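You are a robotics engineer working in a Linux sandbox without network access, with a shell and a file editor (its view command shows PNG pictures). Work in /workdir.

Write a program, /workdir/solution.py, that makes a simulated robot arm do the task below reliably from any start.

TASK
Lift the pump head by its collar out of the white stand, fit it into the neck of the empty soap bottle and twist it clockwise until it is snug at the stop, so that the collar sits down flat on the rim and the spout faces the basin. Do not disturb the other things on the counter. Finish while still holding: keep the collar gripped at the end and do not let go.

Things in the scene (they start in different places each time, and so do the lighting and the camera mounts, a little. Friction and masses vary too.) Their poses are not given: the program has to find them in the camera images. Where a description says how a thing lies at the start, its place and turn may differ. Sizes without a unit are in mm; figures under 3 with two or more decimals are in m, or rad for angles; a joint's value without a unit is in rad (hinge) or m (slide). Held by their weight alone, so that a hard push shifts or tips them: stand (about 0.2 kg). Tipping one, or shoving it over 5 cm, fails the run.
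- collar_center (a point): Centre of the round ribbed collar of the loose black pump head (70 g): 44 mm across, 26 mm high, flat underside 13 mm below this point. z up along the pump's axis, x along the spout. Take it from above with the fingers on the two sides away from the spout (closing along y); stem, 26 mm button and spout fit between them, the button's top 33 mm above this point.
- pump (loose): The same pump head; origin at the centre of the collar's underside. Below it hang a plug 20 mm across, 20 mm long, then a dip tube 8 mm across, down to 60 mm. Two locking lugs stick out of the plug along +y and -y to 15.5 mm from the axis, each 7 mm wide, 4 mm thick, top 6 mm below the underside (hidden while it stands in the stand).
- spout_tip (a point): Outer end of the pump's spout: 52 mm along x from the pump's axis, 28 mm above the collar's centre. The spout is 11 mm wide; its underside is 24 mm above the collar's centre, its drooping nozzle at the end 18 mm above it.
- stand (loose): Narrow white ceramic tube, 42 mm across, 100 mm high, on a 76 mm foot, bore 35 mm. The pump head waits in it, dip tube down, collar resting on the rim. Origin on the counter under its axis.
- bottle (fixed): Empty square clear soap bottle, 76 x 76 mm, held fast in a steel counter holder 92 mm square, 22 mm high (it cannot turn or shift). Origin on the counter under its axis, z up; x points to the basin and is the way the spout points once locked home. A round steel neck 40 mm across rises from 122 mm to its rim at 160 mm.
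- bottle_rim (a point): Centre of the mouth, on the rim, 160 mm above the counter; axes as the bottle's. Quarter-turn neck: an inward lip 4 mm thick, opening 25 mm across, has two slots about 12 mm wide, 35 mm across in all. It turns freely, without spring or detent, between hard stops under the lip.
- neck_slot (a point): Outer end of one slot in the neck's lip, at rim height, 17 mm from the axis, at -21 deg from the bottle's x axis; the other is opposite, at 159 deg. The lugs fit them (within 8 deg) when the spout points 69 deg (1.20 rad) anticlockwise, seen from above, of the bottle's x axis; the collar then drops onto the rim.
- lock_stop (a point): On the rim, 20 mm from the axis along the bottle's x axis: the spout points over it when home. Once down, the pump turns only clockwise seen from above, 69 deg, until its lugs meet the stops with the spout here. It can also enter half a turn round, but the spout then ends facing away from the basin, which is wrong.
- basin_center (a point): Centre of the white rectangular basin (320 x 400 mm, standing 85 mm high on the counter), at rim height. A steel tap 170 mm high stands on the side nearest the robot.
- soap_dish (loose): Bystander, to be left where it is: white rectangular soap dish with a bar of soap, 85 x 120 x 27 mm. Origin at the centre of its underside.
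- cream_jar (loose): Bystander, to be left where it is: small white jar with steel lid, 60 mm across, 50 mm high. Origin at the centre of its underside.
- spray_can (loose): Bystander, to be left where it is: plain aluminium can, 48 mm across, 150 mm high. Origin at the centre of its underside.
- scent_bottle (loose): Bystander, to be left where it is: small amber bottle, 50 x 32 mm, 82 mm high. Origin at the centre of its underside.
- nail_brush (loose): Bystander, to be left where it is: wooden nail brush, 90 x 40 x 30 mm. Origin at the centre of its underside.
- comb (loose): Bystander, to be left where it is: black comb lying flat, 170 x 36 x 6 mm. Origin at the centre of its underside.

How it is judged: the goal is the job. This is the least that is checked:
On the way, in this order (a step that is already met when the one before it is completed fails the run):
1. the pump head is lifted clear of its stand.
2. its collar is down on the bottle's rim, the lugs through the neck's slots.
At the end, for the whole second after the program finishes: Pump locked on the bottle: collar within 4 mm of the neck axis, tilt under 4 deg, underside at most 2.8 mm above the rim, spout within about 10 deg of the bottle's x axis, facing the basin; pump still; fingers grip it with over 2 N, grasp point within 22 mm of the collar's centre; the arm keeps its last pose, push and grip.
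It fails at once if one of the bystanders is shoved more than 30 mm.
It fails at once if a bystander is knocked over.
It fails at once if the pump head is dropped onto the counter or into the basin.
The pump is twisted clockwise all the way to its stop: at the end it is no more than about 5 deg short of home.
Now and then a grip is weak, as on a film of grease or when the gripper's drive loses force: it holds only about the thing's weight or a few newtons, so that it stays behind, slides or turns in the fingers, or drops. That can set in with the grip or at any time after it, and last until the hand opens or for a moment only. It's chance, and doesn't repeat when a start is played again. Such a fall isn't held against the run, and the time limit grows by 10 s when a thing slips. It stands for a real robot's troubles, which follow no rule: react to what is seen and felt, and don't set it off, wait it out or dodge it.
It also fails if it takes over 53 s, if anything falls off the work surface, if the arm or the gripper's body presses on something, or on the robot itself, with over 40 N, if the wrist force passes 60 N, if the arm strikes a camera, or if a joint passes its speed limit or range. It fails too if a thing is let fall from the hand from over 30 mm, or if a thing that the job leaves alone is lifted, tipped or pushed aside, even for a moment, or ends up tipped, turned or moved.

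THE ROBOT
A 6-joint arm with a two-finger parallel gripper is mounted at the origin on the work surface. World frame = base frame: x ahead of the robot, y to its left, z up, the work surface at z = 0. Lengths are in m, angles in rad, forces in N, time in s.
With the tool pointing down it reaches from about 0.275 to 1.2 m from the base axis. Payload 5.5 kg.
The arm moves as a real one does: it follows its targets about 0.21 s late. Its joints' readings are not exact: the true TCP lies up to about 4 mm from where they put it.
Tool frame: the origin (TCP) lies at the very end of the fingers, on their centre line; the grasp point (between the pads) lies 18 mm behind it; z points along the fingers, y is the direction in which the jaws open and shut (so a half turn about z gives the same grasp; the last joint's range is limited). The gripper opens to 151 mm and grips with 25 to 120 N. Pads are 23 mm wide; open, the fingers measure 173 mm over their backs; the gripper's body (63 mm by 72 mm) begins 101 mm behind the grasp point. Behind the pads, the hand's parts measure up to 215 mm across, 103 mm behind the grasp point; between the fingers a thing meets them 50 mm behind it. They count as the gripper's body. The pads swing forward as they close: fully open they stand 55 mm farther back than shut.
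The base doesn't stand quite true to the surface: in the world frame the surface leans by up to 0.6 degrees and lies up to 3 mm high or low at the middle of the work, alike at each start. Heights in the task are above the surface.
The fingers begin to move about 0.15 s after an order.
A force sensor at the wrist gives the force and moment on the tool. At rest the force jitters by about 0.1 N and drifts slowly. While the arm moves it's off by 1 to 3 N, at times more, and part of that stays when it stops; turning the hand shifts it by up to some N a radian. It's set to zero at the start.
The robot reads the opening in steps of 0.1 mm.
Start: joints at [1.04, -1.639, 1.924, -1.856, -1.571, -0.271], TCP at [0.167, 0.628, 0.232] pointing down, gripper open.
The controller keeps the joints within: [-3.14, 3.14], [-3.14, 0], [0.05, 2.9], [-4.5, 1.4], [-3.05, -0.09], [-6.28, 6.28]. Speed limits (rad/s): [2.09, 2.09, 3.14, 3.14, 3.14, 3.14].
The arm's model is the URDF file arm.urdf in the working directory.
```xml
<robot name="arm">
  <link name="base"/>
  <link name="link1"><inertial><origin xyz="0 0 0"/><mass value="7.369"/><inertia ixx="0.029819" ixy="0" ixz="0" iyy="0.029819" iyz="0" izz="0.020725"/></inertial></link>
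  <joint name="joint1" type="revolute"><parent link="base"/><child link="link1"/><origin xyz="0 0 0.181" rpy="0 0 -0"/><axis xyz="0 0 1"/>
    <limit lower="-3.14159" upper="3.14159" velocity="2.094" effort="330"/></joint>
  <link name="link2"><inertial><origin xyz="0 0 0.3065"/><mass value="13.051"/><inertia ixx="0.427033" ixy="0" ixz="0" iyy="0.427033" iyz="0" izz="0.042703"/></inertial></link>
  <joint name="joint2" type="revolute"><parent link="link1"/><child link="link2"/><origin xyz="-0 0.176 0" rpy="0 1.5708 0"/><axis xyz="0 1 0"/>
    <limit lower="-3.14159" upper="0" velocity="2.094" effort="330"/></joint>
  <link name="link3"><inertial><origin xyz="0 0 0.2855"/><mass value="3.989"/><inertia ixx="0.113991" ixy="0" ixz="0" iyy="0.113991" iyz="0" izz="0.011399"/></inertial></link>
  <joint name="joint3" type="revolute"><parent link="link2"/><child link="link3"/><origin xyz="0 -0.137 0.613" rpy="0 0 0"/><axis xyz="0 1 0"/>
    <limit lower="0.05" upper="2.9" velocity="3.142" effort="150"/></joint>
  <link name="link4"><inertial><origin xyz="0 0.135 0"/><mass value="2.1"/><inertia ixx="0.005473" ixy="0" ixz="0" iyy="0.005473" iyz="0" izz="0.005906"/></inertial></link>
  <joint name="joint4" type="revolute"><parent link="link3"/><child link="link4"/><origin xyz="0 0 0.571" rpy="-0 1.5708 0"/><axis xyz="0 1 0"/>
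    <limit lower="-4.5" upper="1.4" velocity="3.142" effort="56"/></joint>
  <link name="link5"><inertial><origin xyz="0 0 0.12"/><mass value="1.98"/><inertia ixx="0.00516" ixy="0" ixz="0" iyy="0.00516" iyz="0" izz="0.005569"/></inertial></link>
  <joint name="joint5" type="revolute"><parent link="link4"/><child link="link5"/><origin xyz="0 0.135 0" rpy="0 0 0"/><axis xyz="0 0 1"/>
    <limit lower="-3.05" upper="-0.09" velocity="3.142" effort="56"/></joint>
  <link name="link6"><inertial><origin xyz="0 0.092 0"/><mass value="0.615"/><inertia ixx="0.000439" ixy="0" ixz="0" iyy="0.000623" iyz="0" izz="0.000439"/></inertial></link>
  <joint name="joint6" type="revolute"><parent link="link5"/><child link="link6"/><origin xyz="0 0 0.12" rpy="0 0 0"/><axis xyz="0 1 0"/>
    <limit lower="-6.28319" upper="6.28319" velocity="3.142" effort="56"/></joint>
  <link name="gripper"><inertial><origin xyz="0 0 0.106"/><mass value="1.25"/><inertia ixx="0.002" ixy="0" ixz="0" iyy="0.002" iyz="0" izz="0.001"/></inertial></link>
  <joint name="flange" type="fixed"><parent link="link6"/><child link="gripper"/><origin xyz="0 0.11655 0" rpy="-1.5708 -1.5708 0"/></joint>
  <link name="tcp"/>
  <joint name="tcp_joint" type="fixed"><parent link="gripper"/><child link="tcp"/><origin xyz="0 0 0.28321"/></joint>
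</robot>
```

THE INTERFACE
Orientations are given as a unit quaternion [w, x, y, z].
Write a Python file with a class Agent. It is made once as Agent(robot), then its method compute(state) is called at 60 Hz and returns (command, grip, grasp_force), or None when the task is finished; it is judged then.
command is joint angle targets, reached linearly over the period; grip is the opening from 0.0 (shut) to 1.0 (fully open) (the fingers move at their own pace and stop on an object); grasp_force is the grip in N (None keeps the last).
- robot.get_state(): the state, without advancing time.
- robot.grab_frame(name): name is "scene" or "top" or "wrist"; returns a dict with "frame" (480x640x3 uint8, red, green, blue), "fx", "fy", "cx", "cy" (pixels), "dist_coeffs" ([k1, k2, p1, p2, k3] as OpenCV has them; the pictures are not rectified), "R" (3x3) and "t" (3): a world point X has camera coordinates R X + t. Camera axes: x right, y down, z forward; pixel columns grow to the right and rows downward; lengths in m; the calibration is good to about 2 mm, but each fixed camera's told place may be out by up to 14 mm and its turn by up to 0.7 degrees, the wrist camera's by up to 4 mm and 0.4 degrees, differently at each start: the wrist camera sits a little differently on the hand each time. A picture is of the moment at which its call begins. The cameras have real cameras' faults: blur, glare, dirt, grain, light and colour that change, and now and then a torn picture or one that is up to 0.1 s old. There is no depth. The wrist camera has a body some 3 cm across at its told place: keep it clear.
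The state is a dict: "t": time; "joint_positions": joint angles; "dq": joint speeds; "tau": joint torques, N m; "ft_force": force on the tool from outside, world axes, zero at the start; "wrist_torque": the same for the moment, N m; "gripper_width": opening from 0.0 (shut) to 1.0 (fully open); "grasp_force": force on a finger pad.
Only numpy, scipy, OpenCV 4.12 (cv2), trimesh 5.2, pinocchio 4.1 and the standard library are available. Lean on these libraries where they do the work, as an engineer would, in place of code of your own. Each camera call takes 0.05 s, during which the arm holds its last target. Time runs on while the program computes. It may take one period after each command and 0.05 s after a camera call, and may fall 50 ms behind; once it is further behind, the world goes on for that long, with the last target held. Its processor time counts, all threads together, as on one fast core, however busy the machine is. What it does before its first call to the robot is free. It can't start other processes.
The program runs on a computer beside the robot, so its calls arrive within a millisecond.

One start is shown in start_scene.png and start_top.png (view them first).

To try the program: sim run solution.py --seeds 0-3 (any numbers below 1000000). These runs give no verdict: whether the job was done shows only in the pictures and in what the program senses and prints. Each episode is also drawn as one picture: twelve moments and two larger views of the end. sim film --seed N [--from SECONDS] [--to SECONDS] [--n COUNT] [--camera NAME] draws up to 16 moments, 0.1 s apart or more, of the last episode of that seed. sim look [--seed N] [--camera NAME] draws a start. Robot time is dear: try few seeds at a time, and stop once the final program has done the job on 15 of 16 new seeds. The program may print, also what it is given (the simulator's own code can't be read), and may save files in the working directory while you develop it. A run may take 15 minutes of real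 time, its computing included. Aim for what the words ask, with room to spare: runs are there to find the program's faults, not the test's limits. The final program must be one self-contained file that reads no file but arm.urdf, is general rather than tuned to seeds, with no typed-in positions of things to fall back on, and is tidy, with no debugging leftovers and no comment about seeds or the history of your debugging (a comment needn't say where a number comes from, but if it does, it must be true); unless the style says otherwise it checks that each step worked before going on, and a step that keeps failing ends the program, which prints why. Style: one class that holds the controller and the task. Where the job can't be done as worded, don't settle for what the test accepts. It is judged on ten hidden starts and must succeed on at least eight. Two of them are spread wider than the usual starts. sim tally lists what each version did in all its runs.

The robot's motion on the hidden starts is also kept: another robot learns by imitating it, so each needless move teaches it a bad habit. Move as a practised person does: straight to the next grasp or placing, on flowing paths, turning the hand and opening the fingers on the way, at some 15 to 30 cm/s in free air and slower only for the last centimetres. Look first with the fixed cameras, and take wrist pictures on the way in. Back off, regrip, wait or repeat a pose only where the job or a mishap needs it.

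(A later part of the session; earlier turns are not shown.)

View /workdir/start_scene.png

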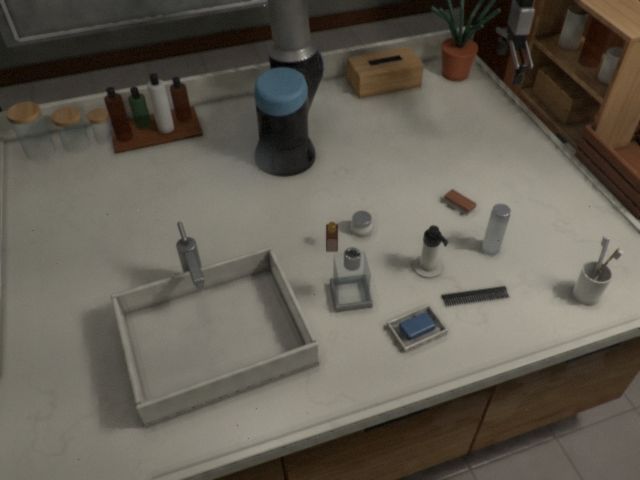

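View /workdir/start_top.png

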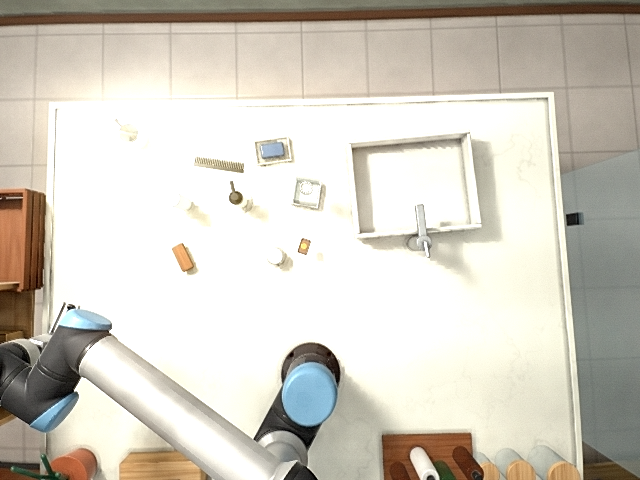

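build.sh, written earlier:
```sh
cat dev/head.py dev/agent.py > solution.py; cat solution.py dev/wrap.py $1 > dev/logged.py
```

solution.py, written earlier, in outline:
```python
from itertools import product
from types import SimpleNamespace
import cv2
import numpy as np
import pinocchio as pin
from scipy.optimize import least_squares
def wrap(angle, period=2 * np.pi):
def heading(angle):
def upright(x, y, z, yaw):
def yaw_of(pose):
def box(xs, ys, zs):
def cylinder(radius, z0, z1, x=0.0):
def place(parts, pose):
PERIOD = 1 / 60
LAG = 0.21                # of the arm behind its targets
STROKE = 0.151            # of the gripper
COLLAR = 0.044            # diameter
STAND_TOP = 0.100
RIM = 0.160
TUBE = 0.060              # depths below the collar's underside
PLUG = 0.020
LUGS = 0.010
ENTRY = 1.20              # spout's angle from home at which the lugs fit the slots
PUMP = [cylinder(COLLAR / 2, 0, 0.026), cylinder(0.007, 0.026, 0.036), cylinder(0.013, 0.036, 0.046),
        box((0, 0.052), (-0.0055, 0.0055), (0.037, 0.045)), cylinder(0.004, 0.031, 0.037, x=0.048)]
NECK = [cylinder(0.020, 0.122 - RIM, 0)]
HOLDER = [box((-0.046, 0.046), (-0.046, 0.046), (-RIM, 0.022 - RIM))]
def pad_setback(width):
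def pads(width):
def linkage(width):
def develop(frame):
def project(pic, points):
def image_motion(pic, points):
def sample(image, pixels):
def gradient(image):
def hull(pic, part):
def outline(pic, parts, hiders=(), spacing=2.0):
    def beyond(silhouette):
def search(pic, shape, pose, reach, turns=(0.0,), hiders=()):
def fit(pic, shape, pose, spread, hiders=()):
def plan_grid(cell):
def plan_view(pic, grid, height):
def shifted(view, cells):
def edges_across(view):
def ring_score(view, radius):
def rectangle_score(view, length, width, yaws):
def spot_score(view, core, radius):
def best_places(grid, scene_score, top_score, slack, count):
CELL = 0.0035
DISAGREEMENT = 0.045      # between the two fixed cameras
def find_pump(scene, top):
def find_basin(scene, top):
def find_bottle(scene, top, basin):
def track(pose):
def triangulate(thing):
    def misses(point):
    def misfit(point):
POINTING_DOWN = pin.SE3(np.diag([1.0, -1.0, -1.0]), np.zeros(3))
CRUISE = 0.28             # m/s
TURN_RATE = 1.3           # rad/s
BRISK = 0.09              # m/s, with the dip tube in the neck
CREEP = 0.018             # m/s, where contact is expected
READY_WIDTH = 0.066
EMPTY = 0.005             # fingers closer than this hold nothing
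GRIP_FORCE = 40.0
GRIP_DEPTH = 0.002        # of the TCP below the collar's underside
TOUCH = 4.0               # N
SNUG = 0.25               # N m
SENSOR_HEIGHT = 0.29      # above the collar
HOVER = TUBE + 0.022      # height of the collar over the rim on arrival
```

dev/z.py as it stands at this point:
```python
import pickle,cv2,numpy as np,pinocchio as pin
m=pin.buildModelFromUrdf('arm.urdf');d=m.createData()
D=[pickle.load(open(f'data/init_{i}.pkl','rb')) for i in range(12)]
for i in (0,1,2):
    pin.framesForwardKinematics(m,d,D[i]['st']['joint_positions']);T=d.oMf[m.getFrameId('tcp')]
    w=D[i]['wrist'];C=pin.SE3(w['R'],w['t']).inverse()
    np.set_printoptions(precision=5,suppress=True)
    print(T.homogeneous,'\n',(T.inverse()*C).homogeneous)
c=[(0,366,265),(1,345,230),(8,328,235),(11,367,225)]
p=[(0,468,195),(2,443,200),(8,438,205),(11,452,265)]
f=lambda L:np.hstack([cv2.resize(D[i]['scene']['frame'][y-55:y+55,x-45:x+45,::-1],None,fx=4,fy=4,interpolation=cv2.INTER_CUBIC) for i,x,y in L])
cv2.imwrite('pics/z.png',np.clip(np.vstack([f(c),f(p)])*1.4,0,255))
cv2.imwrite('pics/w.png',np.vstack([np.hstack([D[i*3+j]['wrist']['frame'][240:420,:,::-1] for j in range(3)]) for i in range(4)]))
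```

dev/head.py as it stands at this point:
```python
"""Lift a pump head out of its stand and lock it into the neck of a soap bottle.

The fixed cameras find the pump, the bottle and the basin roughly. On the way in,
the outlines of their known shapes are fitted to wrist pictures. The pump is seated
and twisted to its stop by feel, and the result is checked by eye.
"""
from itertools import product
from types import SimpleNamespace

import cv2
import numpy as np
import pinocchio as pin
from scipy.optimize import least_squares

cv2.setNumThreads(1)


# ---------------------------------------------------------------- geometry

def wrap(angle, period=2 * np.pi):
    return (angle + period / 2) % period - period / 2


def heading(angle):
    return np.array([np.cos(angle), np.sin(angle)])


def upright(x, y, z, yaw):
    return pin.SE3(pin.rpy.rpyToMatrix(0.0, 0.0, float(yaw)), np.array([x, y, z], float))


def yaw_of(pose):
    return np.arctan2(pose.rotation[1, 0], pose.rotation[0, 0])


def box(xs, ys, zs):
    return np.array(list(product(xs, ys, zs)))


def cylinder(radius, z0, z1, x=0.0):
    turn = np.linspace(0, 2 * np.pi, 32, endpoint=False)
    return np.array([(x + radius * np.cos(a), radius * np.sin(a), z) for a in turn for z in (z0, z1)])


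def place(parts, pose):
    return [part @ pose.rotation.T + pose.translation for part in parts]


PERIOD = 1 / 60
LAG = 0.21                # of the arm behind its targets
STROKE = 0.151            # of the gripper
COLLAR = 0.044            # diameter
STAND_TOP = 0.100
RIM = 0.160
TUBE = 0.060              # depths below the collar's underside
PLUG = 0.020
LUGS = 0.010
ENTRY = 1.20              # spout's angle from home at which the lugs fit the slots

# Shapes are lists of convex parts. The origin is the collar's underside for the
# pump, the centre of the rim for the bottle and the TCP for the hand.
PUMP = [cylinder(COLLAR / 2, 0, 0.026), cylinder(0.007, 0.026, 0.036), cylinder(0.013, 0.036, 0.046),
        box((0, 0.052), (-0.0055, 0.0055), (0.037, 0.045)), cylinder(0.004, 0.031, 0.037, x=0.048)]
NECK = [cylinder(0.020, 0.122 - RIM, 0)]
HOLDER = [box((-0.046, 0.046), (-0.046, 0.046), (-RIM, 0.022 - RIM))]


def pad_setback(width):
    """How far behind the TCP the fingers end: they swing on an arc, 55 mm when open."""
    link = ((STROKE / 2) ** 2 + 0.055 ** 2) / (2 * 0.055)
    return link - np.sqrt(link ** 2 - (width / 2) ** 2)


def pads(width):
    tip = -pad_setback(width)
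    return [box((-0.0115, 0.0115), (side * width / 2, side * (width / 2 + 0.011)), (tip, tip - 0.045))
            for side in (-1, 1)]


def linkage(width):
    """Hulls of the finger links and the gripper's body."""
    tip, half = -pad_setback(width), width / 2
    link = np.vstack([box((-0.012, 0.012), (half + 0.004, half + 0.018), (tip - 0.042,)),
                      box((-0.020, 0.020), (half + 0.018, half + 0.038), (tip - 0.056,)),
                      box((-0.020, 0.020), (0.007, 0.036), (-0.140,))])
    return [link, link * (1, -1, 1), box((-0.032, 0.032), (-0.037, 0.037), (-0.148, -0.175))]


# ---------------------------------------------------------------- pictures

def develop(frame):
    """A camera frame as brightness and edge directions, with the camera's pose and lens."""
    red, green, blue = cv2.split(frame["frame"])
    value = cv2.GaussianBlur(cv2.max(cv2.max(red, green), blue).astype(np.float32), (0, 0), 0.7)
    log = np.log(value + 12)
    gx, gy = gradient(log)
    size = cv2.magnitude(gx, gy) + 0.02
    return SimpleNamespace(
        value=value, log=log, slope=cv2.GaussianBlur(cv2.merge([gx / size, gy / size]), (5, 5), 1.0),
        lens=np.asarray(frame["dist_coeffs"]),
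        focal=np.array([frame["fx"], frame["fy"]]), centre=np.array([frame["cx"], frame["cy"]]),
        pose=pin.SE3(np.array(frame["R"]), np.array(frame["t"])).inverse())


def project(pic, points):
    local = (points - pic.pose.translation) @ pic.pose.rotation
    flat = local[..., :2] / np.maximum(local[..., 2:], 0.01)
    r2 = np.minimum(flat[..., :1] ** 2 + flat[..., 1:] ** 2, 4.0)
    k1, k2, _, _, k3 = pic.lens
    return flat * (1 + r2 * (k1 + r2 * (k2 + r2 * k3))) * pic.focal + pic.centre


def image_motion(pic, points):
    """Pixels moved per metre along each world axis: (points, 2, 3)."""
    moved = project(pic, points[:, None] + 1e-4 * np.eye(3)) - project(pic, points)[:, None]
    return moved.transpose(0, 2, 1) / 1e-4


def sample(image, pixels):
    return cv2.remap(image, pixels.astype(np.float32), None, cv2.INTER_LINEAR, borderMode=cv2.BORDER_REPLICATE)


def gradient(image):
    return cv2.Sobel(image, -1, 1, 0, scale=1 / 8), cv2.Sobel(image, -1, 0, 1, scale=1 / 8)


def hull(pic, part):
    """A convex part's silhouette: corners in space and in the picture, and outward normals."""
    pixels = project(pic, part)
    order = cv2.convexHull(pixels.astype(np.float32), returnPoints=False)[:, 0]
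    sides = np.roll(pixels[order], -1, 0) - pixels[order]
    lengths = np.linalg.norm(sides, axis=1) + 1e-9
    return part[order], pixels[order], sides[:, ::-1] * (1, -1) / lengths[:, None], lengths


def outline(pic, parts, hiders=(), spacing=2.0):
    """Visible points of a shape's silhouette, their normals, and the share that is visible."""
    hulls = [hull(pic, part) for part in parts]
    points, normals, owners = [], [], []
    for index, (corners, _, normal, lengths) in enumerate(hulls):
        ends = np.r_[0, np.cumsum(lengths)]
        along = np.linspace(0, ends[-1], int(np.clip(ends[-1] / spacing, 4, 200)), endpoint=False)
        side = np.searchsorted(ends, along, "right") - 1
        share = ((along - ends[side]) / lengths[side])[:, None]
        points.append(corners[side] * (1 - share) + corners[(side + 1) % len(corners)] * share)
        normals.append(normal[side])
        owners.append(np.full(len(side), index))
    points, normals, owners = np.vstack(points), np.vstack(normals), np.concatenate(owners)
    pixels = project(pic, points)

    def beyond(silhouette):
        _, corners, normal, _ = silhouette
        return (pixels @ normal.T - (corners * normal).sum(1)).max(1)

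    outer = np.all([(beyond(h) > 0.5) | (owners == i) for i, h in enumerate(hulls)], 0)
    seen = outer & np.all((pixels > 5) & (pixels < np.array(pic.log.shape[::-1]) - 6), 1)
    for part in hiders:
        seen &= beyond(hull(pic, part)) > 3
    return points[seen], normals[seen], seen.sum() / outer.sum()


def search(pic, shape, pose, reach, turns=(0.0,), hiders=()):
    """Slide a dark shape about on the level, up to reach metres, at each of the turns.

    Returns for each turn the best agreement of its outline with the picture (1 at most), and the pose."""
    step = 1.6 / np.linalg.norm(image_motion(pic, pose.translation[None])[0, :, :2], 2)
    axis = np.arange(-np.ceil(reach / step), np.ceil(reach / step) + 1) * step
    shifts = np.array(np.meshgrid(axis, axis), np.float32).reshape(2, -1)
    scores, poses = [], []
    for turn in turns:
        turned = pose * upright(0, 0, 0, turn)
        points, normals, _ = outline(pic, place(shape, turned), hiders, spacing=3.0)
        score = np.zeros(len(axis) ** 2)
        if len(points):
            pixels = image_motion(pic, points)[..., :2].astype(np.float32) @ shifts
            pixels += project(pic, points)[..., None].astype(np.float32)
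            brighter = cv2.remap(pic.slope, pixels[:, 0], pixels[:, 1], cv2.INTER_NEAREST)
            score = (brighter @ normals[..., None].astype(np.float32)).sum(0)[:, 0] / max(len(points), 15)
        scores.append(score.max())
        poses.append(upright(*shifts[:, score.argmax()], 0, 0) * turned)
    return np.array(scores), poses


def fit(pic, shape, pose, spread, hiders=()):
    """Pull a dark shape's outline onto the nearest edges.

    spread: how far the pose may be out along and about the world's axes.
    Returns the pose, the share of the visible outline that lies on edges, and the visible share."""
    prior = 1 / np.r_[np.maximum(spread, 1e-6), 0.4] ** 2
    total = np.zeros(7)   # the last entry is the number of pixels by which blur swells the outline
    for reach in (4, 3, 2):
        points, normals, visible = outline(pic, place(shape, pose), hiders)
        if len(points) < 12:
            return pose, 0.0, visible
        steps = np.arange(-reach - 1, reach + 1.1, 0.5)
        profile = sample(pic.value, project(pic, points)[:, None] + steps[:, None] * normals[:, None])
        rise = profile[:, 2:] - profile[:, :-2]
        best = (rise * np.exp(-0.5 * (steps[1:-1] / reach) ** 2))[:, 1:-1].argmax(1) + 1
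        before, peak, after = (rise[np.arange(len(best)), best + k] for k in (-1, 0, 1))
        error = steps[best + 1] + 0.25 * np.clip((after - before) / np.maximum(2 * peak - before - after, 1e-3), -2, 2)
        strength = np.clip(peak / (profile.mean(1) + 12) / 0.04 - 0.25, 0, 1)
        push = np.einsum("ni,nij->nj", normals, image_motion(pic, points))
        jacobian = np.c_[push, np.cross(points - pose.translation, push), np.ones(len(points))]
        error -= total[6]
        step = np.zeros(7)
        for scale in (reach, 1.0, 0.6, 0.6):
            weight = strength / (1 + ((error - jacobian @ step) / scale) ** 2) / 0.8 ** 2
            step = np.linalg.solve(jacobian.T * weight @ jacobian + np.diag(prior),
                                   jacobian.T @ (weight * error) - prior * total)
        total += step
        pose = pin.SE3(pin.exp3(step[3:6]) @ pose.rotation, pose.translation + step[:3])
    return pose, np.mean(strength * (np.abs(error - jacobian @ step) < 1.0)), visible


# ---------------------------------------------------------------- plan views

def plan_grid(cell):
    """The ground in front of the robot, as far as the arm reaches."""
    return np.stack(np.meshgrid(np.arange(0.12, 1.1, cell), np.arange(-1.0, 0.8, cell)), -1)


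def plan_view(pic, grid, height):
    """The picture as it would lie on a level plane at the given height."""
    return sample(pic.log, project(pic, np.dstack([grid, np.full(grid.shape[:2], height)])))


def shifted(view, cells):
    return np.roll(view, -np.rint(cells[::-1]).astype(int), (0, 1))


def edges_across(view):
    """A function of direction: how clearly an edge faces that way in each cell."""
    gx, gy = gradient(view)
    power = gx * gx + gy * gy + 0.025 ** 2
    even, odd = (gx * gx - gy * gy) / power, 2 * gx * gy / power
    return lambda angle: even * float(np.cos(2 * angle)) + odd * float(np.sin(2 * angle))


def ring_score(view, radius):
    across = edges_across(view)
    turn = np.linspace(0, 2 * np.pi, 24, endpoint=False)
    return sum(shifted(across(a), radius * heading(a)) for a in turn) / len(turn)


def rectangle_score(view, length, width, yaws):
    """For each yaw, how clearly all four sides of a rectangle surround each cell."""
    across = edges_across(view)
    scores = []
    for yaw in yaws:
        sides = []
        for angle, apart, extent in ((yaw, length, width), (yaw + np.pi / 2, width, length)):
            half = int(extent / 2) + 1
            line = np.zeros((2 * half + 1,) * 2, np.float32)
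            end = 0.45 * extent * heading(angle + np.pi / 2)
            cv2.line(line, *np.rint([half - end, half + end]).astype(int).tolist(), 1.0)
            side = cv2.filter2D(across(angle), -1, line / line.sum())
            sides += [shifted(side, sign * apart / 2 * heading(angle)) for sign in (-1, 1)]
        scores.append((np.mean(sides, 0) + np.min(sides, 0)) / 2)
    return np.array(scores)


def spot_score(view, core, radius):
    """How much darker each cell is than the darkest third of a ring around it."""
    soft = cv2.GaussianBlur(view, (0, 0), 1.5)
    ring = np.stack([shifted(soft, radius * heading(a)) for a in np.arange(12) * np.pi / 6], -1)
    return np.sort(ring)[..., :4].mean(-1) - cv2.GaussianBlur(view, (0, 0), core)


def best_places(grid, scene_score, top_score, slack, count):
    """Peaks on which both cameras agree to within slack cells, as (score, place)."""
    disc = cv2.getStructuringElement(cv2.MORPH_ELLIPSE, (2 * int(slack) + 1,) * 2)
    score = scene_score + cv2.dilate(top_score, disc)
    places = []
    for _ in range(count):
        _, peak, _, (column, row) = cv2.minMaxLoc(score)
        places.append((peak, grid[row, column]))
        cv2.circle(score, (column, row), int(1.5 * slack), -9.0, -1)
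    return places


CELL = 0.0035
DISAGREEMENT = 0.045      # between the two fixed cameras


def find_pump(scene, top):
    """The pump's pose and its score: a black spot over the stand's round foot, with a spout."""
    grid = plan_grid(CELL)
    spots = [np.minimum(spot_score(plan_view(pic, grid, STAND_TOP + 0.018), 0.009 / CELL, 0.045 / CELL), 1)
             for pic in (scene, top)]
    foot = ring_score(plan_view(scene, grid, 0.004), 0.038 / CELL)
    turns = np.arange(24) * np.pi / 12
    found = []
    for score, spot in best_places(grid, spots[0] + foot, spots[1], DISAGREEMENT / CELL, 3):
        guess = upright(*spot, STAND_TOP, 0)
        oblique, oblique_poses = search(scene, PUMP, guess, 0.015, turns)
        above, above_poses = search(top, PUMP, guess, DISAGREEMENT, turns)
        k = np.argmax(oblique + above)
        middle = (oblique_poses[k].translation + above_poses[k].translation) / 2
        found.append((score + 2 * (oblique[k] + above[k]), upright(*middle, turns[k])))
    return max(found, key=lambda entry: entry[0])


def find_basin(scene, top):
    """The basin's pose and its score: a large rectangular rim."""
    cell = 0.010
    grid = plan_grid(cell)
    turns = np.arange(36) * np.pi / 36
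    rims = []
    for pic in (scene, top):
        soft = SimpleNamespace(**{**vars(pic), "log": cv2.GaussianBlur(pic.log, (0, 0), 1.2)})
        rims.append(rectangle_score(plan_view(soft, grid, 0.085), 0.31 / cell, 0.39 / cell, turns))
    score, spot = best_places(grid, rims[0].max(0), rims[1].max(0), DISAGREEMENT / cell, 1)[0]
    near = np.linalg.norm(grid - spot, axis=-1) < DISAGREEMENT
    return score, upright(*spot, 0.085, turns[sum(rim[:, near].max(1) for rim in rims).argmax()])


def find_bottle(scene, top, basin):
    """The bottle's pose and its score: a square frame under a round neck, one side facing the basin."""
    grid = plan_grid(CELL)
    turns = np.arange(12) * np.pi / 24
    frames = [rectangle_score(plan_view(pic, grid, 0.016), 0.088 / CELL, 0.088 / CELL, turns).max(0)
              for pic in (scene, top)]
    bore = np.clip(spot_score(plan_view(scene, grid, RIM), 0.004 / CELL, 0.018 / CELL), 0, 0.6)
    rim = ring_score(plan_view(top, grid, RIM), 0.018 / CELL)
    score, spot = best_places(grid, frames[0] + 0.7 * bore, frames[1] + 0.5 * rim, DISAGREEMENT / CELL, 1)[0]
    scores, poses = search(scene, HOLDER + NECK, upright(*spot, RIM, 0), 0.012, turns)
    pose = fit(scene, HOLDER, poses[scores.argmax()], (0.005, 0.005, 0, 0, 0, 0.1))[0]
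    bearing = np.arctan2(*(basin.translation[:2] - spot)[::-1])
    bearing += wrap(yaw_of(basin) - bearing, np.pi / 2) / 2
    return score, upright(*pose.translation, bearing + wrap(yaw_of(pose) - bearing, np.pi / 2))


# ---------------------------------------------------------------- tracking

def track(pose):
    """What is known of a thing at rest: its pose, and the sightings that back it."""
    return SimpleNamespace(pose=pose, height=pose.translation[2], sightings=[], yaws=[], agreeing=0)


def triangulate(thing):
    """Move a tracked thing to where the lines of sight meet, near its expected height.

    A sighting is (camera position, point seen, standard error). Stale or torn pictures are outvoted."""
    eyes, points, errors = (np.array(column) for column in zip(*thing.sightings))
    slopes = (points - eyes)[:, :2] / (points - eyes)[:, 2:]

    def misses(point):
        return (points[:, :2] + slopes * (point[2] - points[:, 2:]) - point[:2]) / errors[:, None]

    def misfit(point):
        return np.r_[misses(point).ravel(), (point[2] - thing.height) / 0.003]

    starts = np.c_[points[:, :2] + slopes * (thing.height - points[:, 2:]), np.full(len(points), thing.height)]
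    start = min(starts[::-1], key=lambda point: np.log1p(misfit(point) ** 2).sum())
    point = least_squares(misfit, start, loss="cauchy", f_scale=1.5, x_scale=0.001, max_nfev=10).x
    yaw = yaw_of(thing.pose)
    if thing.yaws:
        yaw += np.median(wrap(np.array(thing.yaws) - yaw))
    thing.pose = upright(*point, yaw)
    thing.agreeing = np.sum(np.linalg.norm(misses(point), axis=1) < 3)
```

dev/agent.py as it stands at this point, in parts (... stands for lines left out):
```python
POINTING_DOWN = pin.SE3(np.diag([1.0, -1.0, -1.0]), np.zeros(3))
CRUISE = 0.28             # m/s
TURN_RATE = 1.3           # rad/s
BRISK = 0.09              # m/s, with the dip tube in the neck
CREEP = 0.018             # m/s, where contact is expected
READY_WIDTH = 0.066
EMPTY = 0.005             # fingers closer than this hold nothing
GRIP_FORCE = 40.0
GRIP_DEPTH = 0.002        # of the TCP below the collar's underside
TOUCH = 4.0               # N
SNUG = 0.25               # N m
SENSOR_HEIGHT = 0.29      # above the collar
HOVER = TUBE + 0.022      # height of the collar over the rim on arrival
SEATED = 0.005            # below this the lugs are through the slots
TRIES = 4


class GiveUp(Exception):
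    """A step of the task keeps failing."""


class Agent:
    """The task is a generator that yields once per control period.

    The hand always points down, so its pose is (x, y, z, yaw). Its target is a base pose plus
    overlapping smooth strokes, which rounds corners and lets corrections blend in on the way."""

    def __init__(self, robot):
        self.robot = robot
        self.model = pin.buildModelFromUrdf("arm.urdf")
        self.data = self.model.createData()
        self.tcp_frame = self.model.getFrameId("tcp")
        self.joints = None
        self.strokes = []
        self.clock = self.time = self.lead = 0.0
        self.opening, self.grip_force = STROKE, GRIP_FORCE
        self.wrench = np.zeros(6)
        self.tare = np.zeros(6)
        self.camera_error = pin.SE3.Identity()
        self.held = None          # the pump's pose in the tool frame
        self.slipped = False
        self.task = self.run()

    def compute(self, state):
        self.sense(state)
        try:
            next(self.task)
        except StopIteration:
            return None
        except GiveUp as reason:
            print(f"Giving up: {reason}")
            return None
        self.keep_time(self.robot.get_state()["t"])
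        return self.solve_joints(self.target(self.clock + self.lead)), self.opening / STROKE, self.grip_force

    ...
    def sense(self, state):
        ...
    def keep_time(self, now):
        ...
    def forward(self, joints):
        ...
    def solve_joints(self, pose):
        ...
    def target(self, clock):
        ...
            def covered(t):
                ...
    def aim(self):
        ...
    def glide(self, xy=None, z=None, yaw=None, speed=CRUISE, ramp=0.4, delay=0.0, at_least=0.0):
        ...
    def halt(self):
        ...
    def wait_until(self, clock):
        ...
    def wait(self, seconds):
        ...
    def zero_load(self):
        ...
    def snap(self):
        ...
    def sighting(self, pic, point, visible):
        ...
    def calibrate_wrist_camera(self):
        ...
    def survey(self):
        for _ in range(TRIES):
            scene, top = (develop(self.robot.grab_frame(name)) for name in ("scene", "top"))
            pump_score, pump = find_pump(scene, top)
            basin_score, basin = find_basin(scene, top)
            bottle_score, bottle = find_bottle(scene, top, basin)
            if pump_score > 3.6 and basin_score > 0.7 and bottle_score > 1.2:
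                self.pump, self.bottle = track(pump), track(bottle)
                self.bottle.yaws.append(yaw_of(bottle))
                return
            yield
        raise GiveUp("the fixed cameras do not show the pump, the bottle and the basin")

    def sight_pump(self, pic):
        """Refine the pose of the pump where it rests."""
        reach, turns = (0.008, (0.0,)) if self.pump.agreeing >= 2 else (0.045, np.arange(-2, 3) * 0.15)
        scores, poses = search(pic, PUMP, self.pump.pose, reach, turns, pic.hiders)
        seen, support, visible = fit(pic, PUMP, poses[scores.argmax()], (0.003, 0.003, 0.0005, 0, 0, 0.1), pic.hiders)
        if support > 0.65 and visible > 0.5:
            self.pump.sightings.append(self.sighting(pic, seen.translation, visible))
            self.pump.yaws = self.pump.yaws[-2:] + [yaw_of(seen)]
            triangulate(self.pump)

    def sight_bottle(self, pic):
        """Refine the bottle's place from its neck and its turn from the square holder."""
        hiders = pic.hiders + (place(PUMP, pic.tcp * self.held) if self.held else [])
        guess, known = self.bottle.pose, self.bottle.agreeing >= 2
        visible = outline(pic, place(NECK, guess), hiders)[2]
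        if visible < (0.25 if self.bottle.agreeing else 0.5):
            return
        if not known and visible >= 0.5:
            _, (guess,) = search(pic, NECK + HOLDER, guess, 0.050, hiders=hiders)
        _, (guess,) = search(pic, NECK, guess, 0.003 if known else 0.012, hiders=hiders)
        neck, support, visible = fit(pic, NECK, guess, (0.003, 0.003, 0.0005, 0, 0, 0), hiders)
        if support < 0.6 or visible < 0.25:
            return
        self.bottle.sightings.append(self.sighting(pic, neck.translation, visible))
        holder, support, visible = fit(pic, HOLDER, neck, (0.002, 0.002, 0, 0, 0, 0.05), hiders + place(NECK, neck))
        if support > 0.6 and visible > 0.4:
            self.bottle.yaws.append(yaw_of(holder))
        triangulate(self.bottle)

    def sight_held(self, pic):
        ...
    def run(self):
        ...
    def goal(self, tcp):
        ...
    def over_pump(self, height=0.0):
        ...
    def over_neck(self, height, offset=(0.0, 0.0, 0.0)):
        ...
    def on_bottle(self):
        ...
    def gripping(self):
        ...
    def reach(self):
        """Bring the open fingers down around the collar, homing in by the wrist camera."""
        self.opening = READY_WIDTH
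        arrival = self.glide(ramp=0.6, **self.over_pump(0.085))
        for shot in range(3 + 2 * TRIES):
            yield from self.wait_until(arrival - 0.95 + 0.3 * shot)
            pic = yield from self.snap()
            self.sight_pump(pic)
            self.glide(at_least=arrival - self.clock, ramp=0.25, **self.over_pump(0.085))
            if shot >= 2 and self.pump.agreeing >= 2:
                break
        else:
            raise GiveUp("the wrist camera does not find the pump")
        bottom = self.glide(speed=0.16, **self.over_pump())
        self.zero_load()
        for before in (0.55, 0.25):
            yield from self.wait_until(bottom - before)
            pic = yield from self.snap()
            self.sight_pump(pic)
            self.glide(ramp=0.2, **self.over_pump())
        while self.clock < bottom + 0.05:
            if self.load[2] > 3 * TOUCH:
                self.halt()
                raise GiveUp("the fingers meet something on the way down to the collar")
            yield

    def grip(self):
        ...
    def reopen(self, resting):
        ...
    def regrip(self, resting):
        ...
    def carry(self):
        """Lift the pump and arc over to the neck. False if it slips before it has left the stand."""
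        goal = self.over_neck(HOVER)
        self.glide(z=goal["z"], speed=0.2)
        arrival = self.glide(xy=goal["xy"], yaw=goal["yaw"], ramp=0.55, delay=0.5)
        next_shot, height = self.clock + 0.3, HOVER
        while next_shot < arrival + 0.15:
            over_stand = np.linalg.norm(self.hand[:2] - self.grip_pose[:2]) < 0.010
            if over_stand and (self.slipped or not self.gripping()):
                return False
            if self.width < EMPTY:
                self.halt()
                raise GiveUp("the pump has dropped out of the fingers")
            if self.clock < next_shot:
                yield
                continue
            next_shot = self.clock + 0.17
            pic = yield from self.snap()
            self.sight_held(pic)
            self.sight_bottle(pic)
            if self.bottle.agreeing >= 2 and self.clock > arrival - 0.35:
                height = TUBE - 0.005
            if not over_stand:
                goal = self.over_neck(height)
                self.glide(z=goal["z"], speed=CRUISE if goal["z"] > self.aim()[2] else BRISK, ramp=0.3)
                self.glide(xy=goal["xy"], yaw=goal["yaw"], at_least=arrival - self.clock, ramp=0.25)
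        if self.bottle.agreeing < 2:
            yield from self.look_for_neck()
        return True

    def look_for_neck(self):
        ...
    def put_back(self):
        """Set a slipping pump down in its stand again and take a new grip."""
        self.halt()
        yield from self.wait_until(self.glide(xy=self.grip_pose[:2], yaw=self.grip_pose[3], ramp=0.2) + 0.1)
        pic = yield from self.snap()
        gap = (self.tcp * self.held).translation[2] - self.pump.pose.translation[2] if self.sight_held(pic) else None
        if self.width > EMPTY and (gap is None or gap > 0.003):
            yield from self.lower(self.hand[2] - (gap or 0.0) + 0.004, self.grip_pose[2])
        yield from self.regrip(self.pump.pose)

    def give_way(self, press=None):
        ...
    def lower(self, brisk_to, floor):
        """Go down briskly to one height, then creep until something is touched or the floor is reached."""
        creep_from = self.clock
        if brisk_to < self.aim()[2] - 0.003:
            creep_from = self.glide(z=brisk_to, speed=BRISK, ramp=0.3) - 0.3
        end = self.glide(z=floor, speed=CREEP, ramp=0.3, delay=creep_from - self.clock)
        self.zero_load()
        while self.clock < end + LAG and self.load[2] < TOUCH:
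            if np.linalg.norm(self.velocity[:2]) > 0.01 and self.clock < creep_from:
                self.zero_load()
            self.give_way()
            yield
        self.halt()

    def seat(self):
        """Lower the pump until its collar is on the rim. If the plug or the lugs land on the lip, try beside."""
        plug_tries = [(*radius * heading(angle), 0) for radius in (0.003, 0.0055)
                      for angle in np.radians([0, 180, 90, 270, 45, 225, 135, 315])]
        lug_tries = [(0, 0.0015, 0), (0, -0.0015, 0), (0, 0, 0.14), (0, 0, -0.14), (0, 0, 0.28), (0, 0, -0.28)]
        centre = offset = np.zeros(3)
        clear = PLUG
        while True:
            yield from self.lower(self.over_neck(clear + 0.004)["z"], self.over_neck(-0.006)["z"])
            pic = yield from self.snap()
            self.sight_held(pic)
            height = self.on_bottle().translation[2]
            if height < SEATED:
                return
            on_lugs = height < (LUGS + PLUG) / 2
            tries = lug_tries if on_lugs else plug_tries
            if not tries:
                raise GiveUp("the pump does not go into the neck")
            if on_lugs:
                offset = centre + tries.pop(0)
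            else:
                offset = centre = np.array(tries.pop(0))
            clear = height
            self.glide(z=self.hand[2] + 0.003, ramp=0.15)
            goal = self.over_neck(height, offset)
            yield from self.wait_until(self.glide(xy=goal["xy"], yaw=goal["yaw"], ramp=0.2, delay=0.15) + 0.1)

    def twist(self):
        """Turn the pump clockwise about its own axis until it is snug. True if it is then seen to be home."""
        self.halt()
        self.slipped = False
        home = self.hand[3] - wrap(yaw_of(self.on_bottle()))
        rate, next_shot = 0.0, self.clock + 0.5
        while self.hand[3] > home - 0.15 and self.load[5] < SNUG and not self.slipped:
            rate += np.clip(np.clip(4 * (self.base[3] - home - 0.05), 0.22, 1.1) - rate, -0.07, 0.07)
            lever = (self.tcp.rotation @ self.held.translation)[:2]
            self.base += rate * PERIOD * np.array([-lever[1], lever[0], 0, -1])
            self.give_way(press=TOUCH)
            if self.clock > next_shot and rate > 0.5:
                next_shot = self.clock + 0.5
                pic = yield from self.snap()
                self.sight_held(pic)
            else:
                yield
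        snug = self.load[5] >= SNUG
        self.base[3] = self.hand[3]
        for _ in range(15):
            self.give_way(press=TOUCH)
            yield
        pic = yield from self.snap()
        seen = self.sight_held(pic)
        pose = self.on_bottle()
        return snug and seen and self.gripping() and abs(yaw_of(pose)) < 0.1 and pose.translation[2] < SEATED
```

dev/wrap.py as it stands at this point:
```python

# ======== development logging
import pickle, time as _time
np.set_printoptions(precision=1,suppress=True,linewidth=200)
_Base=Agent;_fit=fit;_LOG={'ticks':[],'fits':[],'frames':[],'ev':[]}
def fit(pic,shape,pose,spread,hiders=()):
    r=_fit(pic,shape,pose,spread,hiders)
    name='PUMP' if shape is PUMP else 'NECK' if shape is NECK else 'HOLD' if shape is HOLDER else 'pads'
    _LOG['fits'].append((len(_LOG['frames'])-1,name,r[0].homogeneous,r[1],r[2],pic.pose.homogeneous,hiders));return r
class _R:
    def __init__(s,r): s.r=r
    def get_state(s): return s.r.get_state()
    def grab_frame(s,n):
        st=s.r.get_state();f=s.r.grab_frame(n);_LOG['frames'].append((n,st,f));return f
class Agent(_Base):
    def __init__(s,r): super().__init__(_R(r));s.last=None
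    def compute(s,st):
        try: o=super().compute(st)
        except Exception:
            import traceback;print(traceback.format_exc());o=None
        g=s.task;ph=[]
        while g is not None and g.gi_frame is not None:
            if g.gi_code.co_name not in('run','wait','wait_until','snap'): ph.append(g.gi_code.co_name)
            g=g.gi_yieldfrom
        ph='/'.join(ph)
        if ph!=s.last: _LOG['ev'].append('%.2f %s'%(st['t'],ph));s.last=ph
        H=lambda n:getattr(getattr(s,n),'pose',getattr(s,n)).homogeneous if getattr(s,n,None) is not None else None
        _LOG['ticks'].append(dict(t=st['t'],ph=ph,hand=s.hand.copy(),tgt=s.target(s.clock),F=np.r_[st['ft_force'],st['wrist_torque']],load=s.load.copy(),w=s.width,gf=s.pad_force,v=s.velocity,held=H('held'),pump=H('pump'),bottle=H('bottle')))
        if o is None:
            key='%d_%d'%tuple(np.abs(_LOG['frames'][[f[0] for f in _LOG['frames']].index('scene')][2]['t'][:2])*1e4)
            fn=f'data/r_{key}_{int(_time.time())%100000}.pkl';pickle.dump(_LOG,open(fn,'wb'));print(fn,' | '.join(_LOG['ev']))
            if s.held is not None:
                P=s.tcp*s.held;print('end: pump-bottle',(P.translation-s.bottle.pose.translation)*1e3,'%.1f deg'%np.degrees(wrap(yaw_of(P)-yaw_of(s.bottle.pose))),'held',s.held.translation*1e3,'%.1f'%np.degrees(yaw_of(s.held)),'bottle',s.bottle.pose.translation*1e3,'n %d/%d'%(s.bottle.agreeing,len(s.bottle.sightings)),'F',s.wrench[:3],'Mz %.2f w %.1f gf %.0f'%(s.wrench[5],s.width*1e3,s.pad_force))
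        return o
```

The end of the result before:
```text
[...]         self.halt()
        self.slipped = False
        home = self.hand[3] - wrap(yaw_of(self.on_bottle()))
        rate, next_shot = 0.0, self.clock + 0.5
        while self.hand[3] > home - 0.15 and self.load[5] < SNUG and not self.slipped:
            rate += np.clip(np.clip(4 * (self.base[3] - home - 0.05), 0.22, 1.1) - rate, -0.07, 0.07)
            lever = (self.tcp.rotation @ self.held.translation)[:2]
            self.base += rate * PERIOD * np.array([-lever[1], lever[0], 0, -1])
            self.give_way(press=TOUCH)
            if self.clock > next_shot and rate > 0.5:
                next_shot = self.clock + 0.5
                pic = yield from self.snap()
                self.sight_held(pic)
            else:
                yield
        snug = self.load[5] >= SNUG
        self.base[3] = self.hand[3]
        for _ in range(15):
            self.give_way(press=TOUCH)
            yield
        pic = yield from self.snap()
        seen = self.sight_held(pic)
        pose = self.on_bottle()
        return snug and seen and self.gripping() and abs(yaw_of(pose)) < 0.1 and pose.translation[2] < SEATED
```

```bash
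cd /workdir; cat > dev/nk.py <<'E'
import sys,pickle,glob;sys.path.insert(0,'.')
from solution import *
ims=[];rows=[]
for fn in sorted(glob.glob('data/r_*_23[4-9]*')):
    L=pickle.load(open(fn,'rb'));B=L['ticks'][-1]['bottle']
    if B is None or L['ticks'][-1]['t']<9: continue
    for j,name,T,g,v,C,hid in L['fits']:
        if name!='NECK':continue
        f=L['frames'][j][2];pic=develop(f);pic.pose=pin.SE3(C);e=np.linalg.norm(T[:2,3]-B[:2,3])*1e3;rows.append((g,e))
        if g<.6 and len(ims)<24 and fn[7:16] not in [i[0] for i in ims if i[2]!=fn]:
            u,w=project(pic,T[:3,3]).astype(int);im=np.pad(f['frame'][...,::-1],((60,60),(60,60),(0,0)))[w+20:w+100,u+20:u+100];im=cv2.resize(im,None,fx=4,fy=4,interpolation=cv2.INTER_CUBIC)
            for p in project(pic,outline(pic,place(NECK,pin.SE3(T)),hid,3)[0]): cv2.circle(im,tuple(((p-(u-40,w-40)+.5)*4).astype(int).tolist()),1,(0,0,255),-1)
            cv2.putText(im,'%s g%.2f e%.1f'%(fn[7:11],g,e),(3,15),0,.55,(255,0,0),2);ims.append((fn[7:16],im,fn))
r=np.array(rows)
for a,b in((0,.35),(.35,.45),(.45,.6),(.6,.75),(.75,1.1)):
    e=r[(r[:,0]>=a)&(r[:,0]<b),1];print(a,b,len(e),np.round(np.percentile(e,[25,50,75,90,100]),1))
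ims=[i[1] for i in ims];ims+=[ims[0]*0]*(-len(ims)%6)
cv2.imwrite('pics/z.png',np.vstack([np.hstack(ims[i:i+6]) for i in range(0,len(ims),6)]))
E
python3 dev/nk.py
```

View /workdir/pics/z.png

```text
0 0.35 3 [6.3 7.1 7.1 7.1 7.1]
0.35 0.45 5 [3.2 4.9 7.9 8.  8. ]
0.45 0.6 14 [0.4 1.  1.6 3.6 4.9]
0.6 0.75 39 [ 0.5  0.8  1.   1.7 16.3]
0.75 1.1 98 [0.4 0.7 1.3 1.8 2.7]
```

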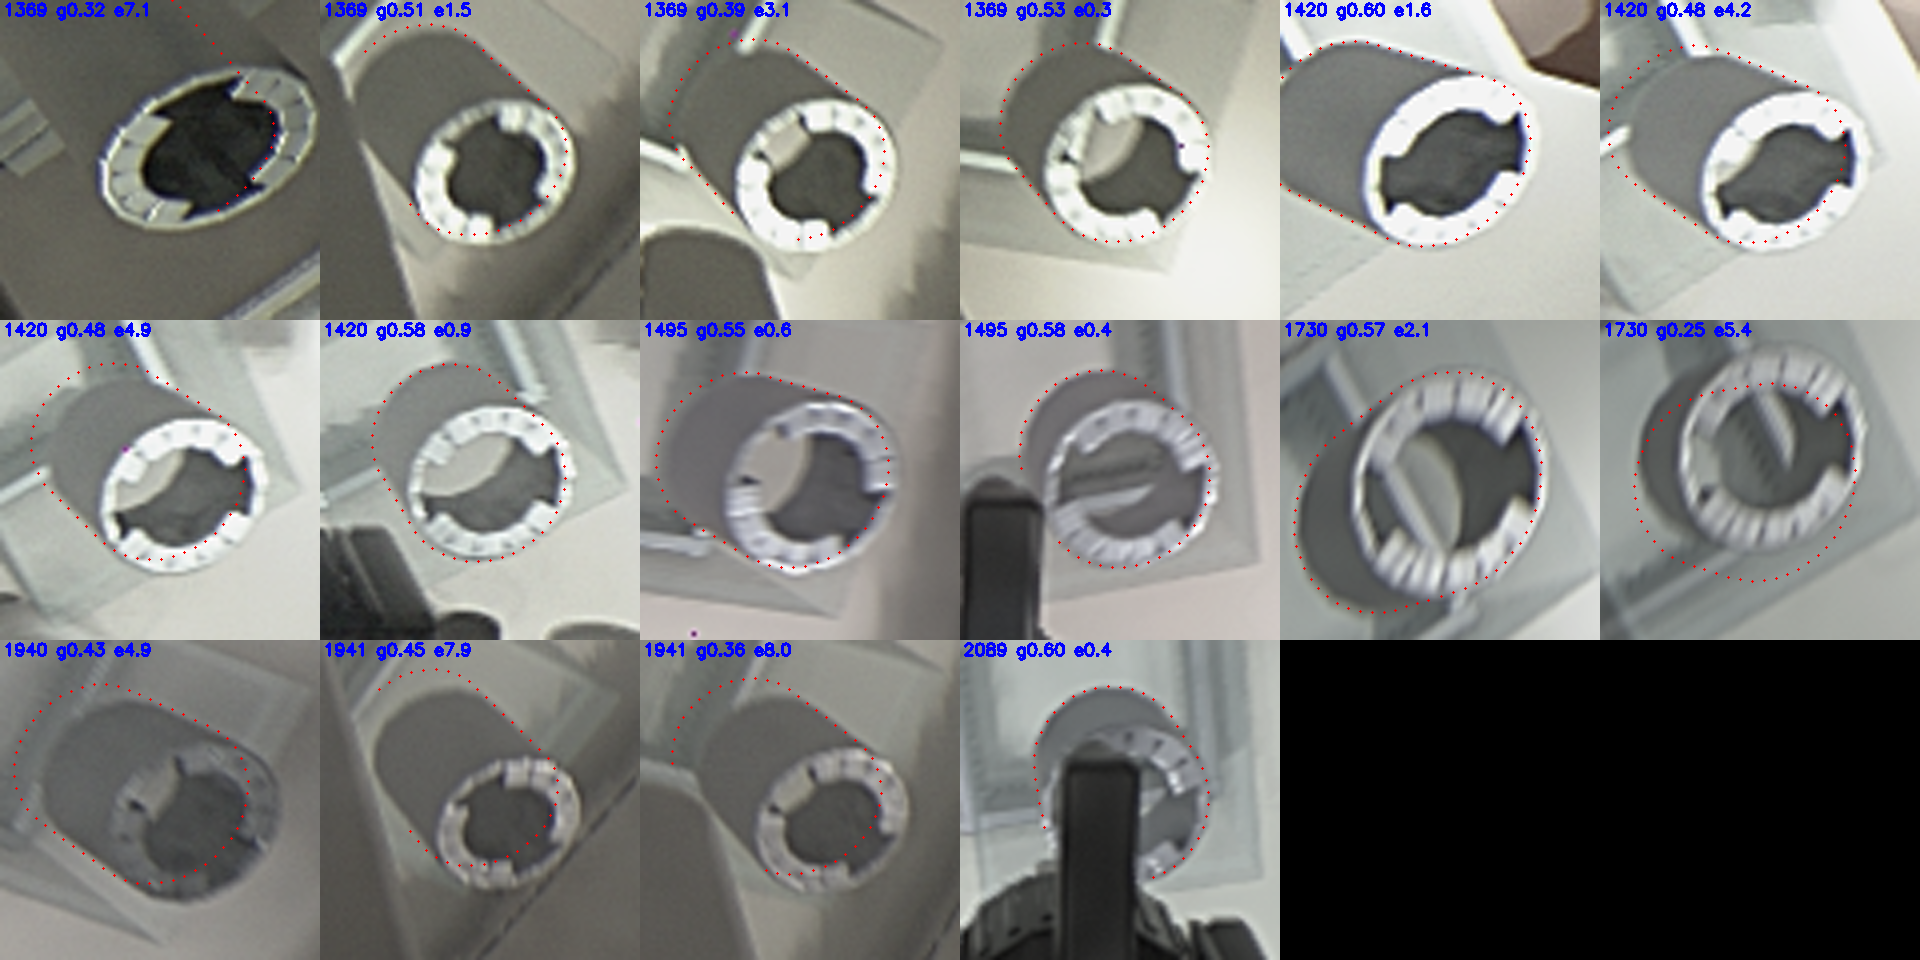

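```bash
cd /workdir; python3 - <<'E'
s=open('dev/head.py').read()
def rep(a,b):
    global s
    assert s.count(a)==1,a
    s=s.replace(a,b)
rep('''def search(pic, shape, pose, reach, turns=(0.0,), hiders=()):
''','''def edges(pic, shape, shiny, pose, hiders, spacing):
    """The outlines of a dark shape and of its shiny faces, the normals pointing to the brighter side."""
    faces = place(shiny, pose)
    points, normals, visible = outline(pic, place(shape, pose), [*hiders, *faces], spacing)
    if faces:
        face_points, face_normals, visible = outline(pic, faces, hiders, spacing)
        points, normals = np.vstack([points, face_points]), np.vstack([normals, -face_normals])
    return points, normals, visible


def search(pic, shape, pose, reach, turns=(0.0,), hiders=(), shiny=()):
''')
rep("outline(pic, place(shape, turned), hiders, spacing=3.0)","edges(pic, shape, shiny, turned, hiders, 3.0)")
rep("def fit(pic, shape, pose, spread, hiders=()):","def fit(pic, shape, pose, spread, hiders=(), shiny=()):")
rep("        points, normals, visible = outline(pic, place(shape, pose), hiders)\n","        points, normals, visible = edges(pic, shape, shiny, pose, hiders, 2.0)\n")
rep("HOLDER = [","RIM_FACE = [cylinder(0.020, 0, 0)]\nHOLDER = [")
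open('dev/head.py','w').write(s)
s=open('dev/agent.py').read()
rep('''        _, (guess,) = search(pic, NECK, guess, 0.003 if known else 0.012, hiders=hiders)
        neck, support, visible = fit(pic, NECK, guess, (0.003, 0.003, 0.0005, 0, 0, 0), hiders)
''','''        fits = []
        for shiny in ((), RIM_FACE):   # depending on the light, the steel rim looks dark or bright
            _, (start,) = search(pic, NECK, guess, 0.003 if known else 0.012, hiders=hiders, shiny=shiny)
            fits.append(fit(pic, NECK, start, (0.003, 0.003, 0.0005, 0, 0, 0), hiders, shiny))
        neck, support, visible = max(fits, key=lambda entry: entry[1])
''')
rep('''class GiveUp(Exception):
    """A step of the task keeps failing."""


''','')
s=s.replace("GiveUp","RuntimeError")
rep("pump_score > 3.6 and basin_score > 0.7 and bottle_score > 1.2","pump_score > 3.4 and basin_score > 0.5 and bottle_score > 1.0")
rep('''        seen = self.sight_held(pic)
        pose = self.on_bottle()
        return snug and seen and self.gripping() and abs(yaw_of(pose)) < 0.1 and pose.translation[2] < SEATED''','''        self.sight_held(pic)
        pose = self.on_bottle()
        return snug and self.gripping() and -0.14 < yaw_of(pose) < 0.05 and pose.translation[2] < SEATED''')
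rep("True if it is then seen to be home.","True if it is then home.")
rep('''        self.opening, self.grip_force = STROKE, GRIP_FORCE
''','''        self.opening = STROKE
''')
rep("self.opening / STROKE, self.grip_force","self.opening / STROKE, GRIP_FORCE")
rep('''        self.held = None          # the pump's pose in the tool frame
''','''        self.pump = self.bottle = None
        self.held = None          # the pump's pose in the tool frame
        self.grip_pose = None     # the hand's pose when it took hold
''')
rep("        self.slipped = False\n        self.task","        self.slipped = False\n        self.task")
rep('''                self.zero_load()
            self.give_way()''','''                self.zero_load()   # the moments are not to be trusted until the sideways motion is over
            self.give_way()''')
rep("centre = offset = np.zeros(3)\n        clear = PLUG","centre, clear = np.zeros(3), PLUG")
rep('''        if support > 0.65 and visible > 0.5:''','''        if support > 0.6 and visible > 0.5:''')
rep("# above the collar\n","# of the force sensor above the collar\n")
open('dev/agent.py','w').write(s)
s=open('dev/wrap.py').read()
rep("def fit(pic,shape,pose,spread,hiders=()):\n    r=_fit(pic,shape,pose,spread,hiders)","def fit(pic,shape,pose,spread,hiders=(),shiny=()):\n    r=_fit(pic,shape,pose,spread,hiders,shiny)")
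open('dev/wrap.py','w').write(s)
E
sh dev/build.sh
cat > dev/nk2.py <<'E'
import sys,pickle,glob;sys.path.insert(0,'.')
from solution import *
np.set_printoptions(precision=1,suppress=True)
rows=[];seen=set()
for fn in sorted(glob.glob('data/r_*_23[4-9]*')):
    L=pickle.load(open(fn,'rb'));B=L['ticks'][-1]['bottle']
    if B is None or L['ticks'][-1]['t']<9 or fn[7:16] in seen: continue
    seen.add(fn[7:16]);out=[]
    for j,name,T,g,v,C,hid in L['fits']:
        if name!='NECK':continue
        pic=develop(L['frames'][j][2]);pic.pose=pin.SE3(C);F=[]
        for sh in((),RIM_FACE):
            _,(st,)=search(pic,NECK,pin.SE3(B)*upright(.004,-.003,0,0),.012,hiders=hid,shiny=sh);F.append(fit(pic,NECK,st,(.003,.003,.0005,0,0,0),hid,sh))
        k=int(F[1][1]>F[0][1]);e=(F[k][0].translation[:2]-B[:2,3])*1e3;rows.append((F[k][1],np.linalg.norm(e)));out.append('%s%.2f(%.1f,%.1f)'%('db'[k],F[k][1],*e))
    print(fn[7:11],*out)
r=np.array(rows)
for a,b in((0,.45),(.45,.6),(.6,.75),(.75,1.1)):
    e=r[(r[:,0]>=a)&(r[:,0]<b),1]
    if len(e):print(a,b,len(e),np.percentile(e,[25,50,75,90,100]))
E
python3 dev/nk2.py
```

```text
1369 d0.78(0.1,-0.3) d0.75(0.2,-0.3) b0.69(-0.2,-1.7) b0.84(-0.0,-1.6) b0.81(0.1,-1.6) b0.94(-0.3,-1.3) b0.88(-0.6,-1.4) b0.82(-0.5,-0.9) b0.84(-0.5,-0.8) b0.84(-0.8,-0.5) d0.90(-0.4,-1.2)
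1420 b1.00(-1.5,-1.9) b0.89(-1.4,-1.5) b0.87(-1.4,-1.4) b0.86(-1.1,-1.2) b0.79(-0.9,-1.1) b0.84(-1.4,-0.5) b1.00(-0.7,-0.3)
1448 d1.00(0.5,-0.8) d0.94(0.3,-0.8) d0.93(0.2,-0.6) d0.87(0.1,-0.3) d0.78(-0.0,-0.1) d0.83(-0.2,0.2) b0.88(-0.1,0.4)
1495 b0.78(-0.3,-2.2) b0.92(-0.6,-2.3) b0.74(-0.9,-1.4) b0.81(-0.9,-1.1) b0.79(-0.9,-1.0) b0.86(-0.9,-0.7) b0.97(-0.9,-0.6)
1594 d1.00(-0.6,-0.4) b0.76(-11.6,-10.5) d0.71(-0.5,-0.4) d0.83(-0.3,-0.0) d0.88(0.2,0.8) d0.81(0.1,0.5) b1.00(-0.2,1.2)
1636 d0.99(-0.3,-0.6) d0.92(-0.4,-0.3) d0.83(-0.3,-0.1) d0.77(-0.0,0.0) d0.82(-0.4,0.6) d0.96(0.1,0.3) d0.86(0.5,-0.0)
1661 d0.97(-0.3,-0.5) d0.91(-0.4,-0.3) d0.97(-0.2,-0.3) d0.96(-0.4,0.1) b0.90(-0.7,0.8) b1.00(-0.6,0.7)
1714 d0.85(-0.5,-0.7) d0.70(-0.3,-0.0) d0.73(-0.5,-0.9) d0.80(-0.5,-0.7) b0.70(-1.0,-0.5) b0.87(-1.0,-0.4) b0.84(-0.8,-0.3) b0.97(-0.9,-0.3)
1730 b0.82(-0.0,-2.5) b0.83(-0.1,-2.1) b0.78(-0.1,-2.2) b0.73(-0.5,-1.4) d0.92(0.3,-0.1)
1753 d0.87(-0.5,-1.0) d0.74(0.0,-0.6) d0.79(0.4,-0.5) d0.83(0.2,0.5) b0.91(-1.1,-0.0)
1832 d1.00(0.4,-0.9) d0.98(0.3,-0.7) d0.95(0.2,-0.4) d0.99(-0.0,-0.1) d0.91(-0.0,0.1) d0.90(-0.1,0.2) d0.91(-0.1,0.3)
1842 d0.90(-0.8,-0.7) d0.84(-0.7,-0.6) b0.73(-1.0,0.1) d0.43(-6.4,-13.8) b0.83(-0.9,-0.1)
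1914 d0.95(0.1,-0.3) d0.93(0.1,-0.9) d0.75(-0.1,-0.4) d0.79(-0.1,-0.0) d0.71(0.0,-0.1) d0.72(-0.3,0.3) b1.00(-0.5,0.7)
1940 d0.93(0.2,-0.8) d0.91(0.1,-0.5) d0.88(-0.0,0.0) d0.92(0.1,-0.1) d0.97(-0.4,-13.9) d0.96(-0.1,0.3) d0.99(-0.3,0.5) d0.75(-0.2,0.3) b0.91(-0.9,0.9)
1941 b0.94(0.7,-2.5) b0.95(0.5,-2.4) b0.75(0.4,-1.3) d0.79(-0.2,0.3) d0.73(0.0,0.0) d0.98(0.0,0.2)
2089 d0.95(0.3,-0.1) d0.85(0.3,-0.8) d0.84(0.2,-0.7) d0.76(-0.1,-0.5) b0.65(-0.6,0.2) b0.78(-0.7,0.4) b1.00(-0.8,0.4)
0 0.45 1 [15.3 15.3 15.3 15.3 15.3]
0.6 0.75 16 [0.3 0.6 1.2 1.6 1.7]
0.75 1.1 94 [ 0.4  0.8  1.2  2.1 15.7]
```

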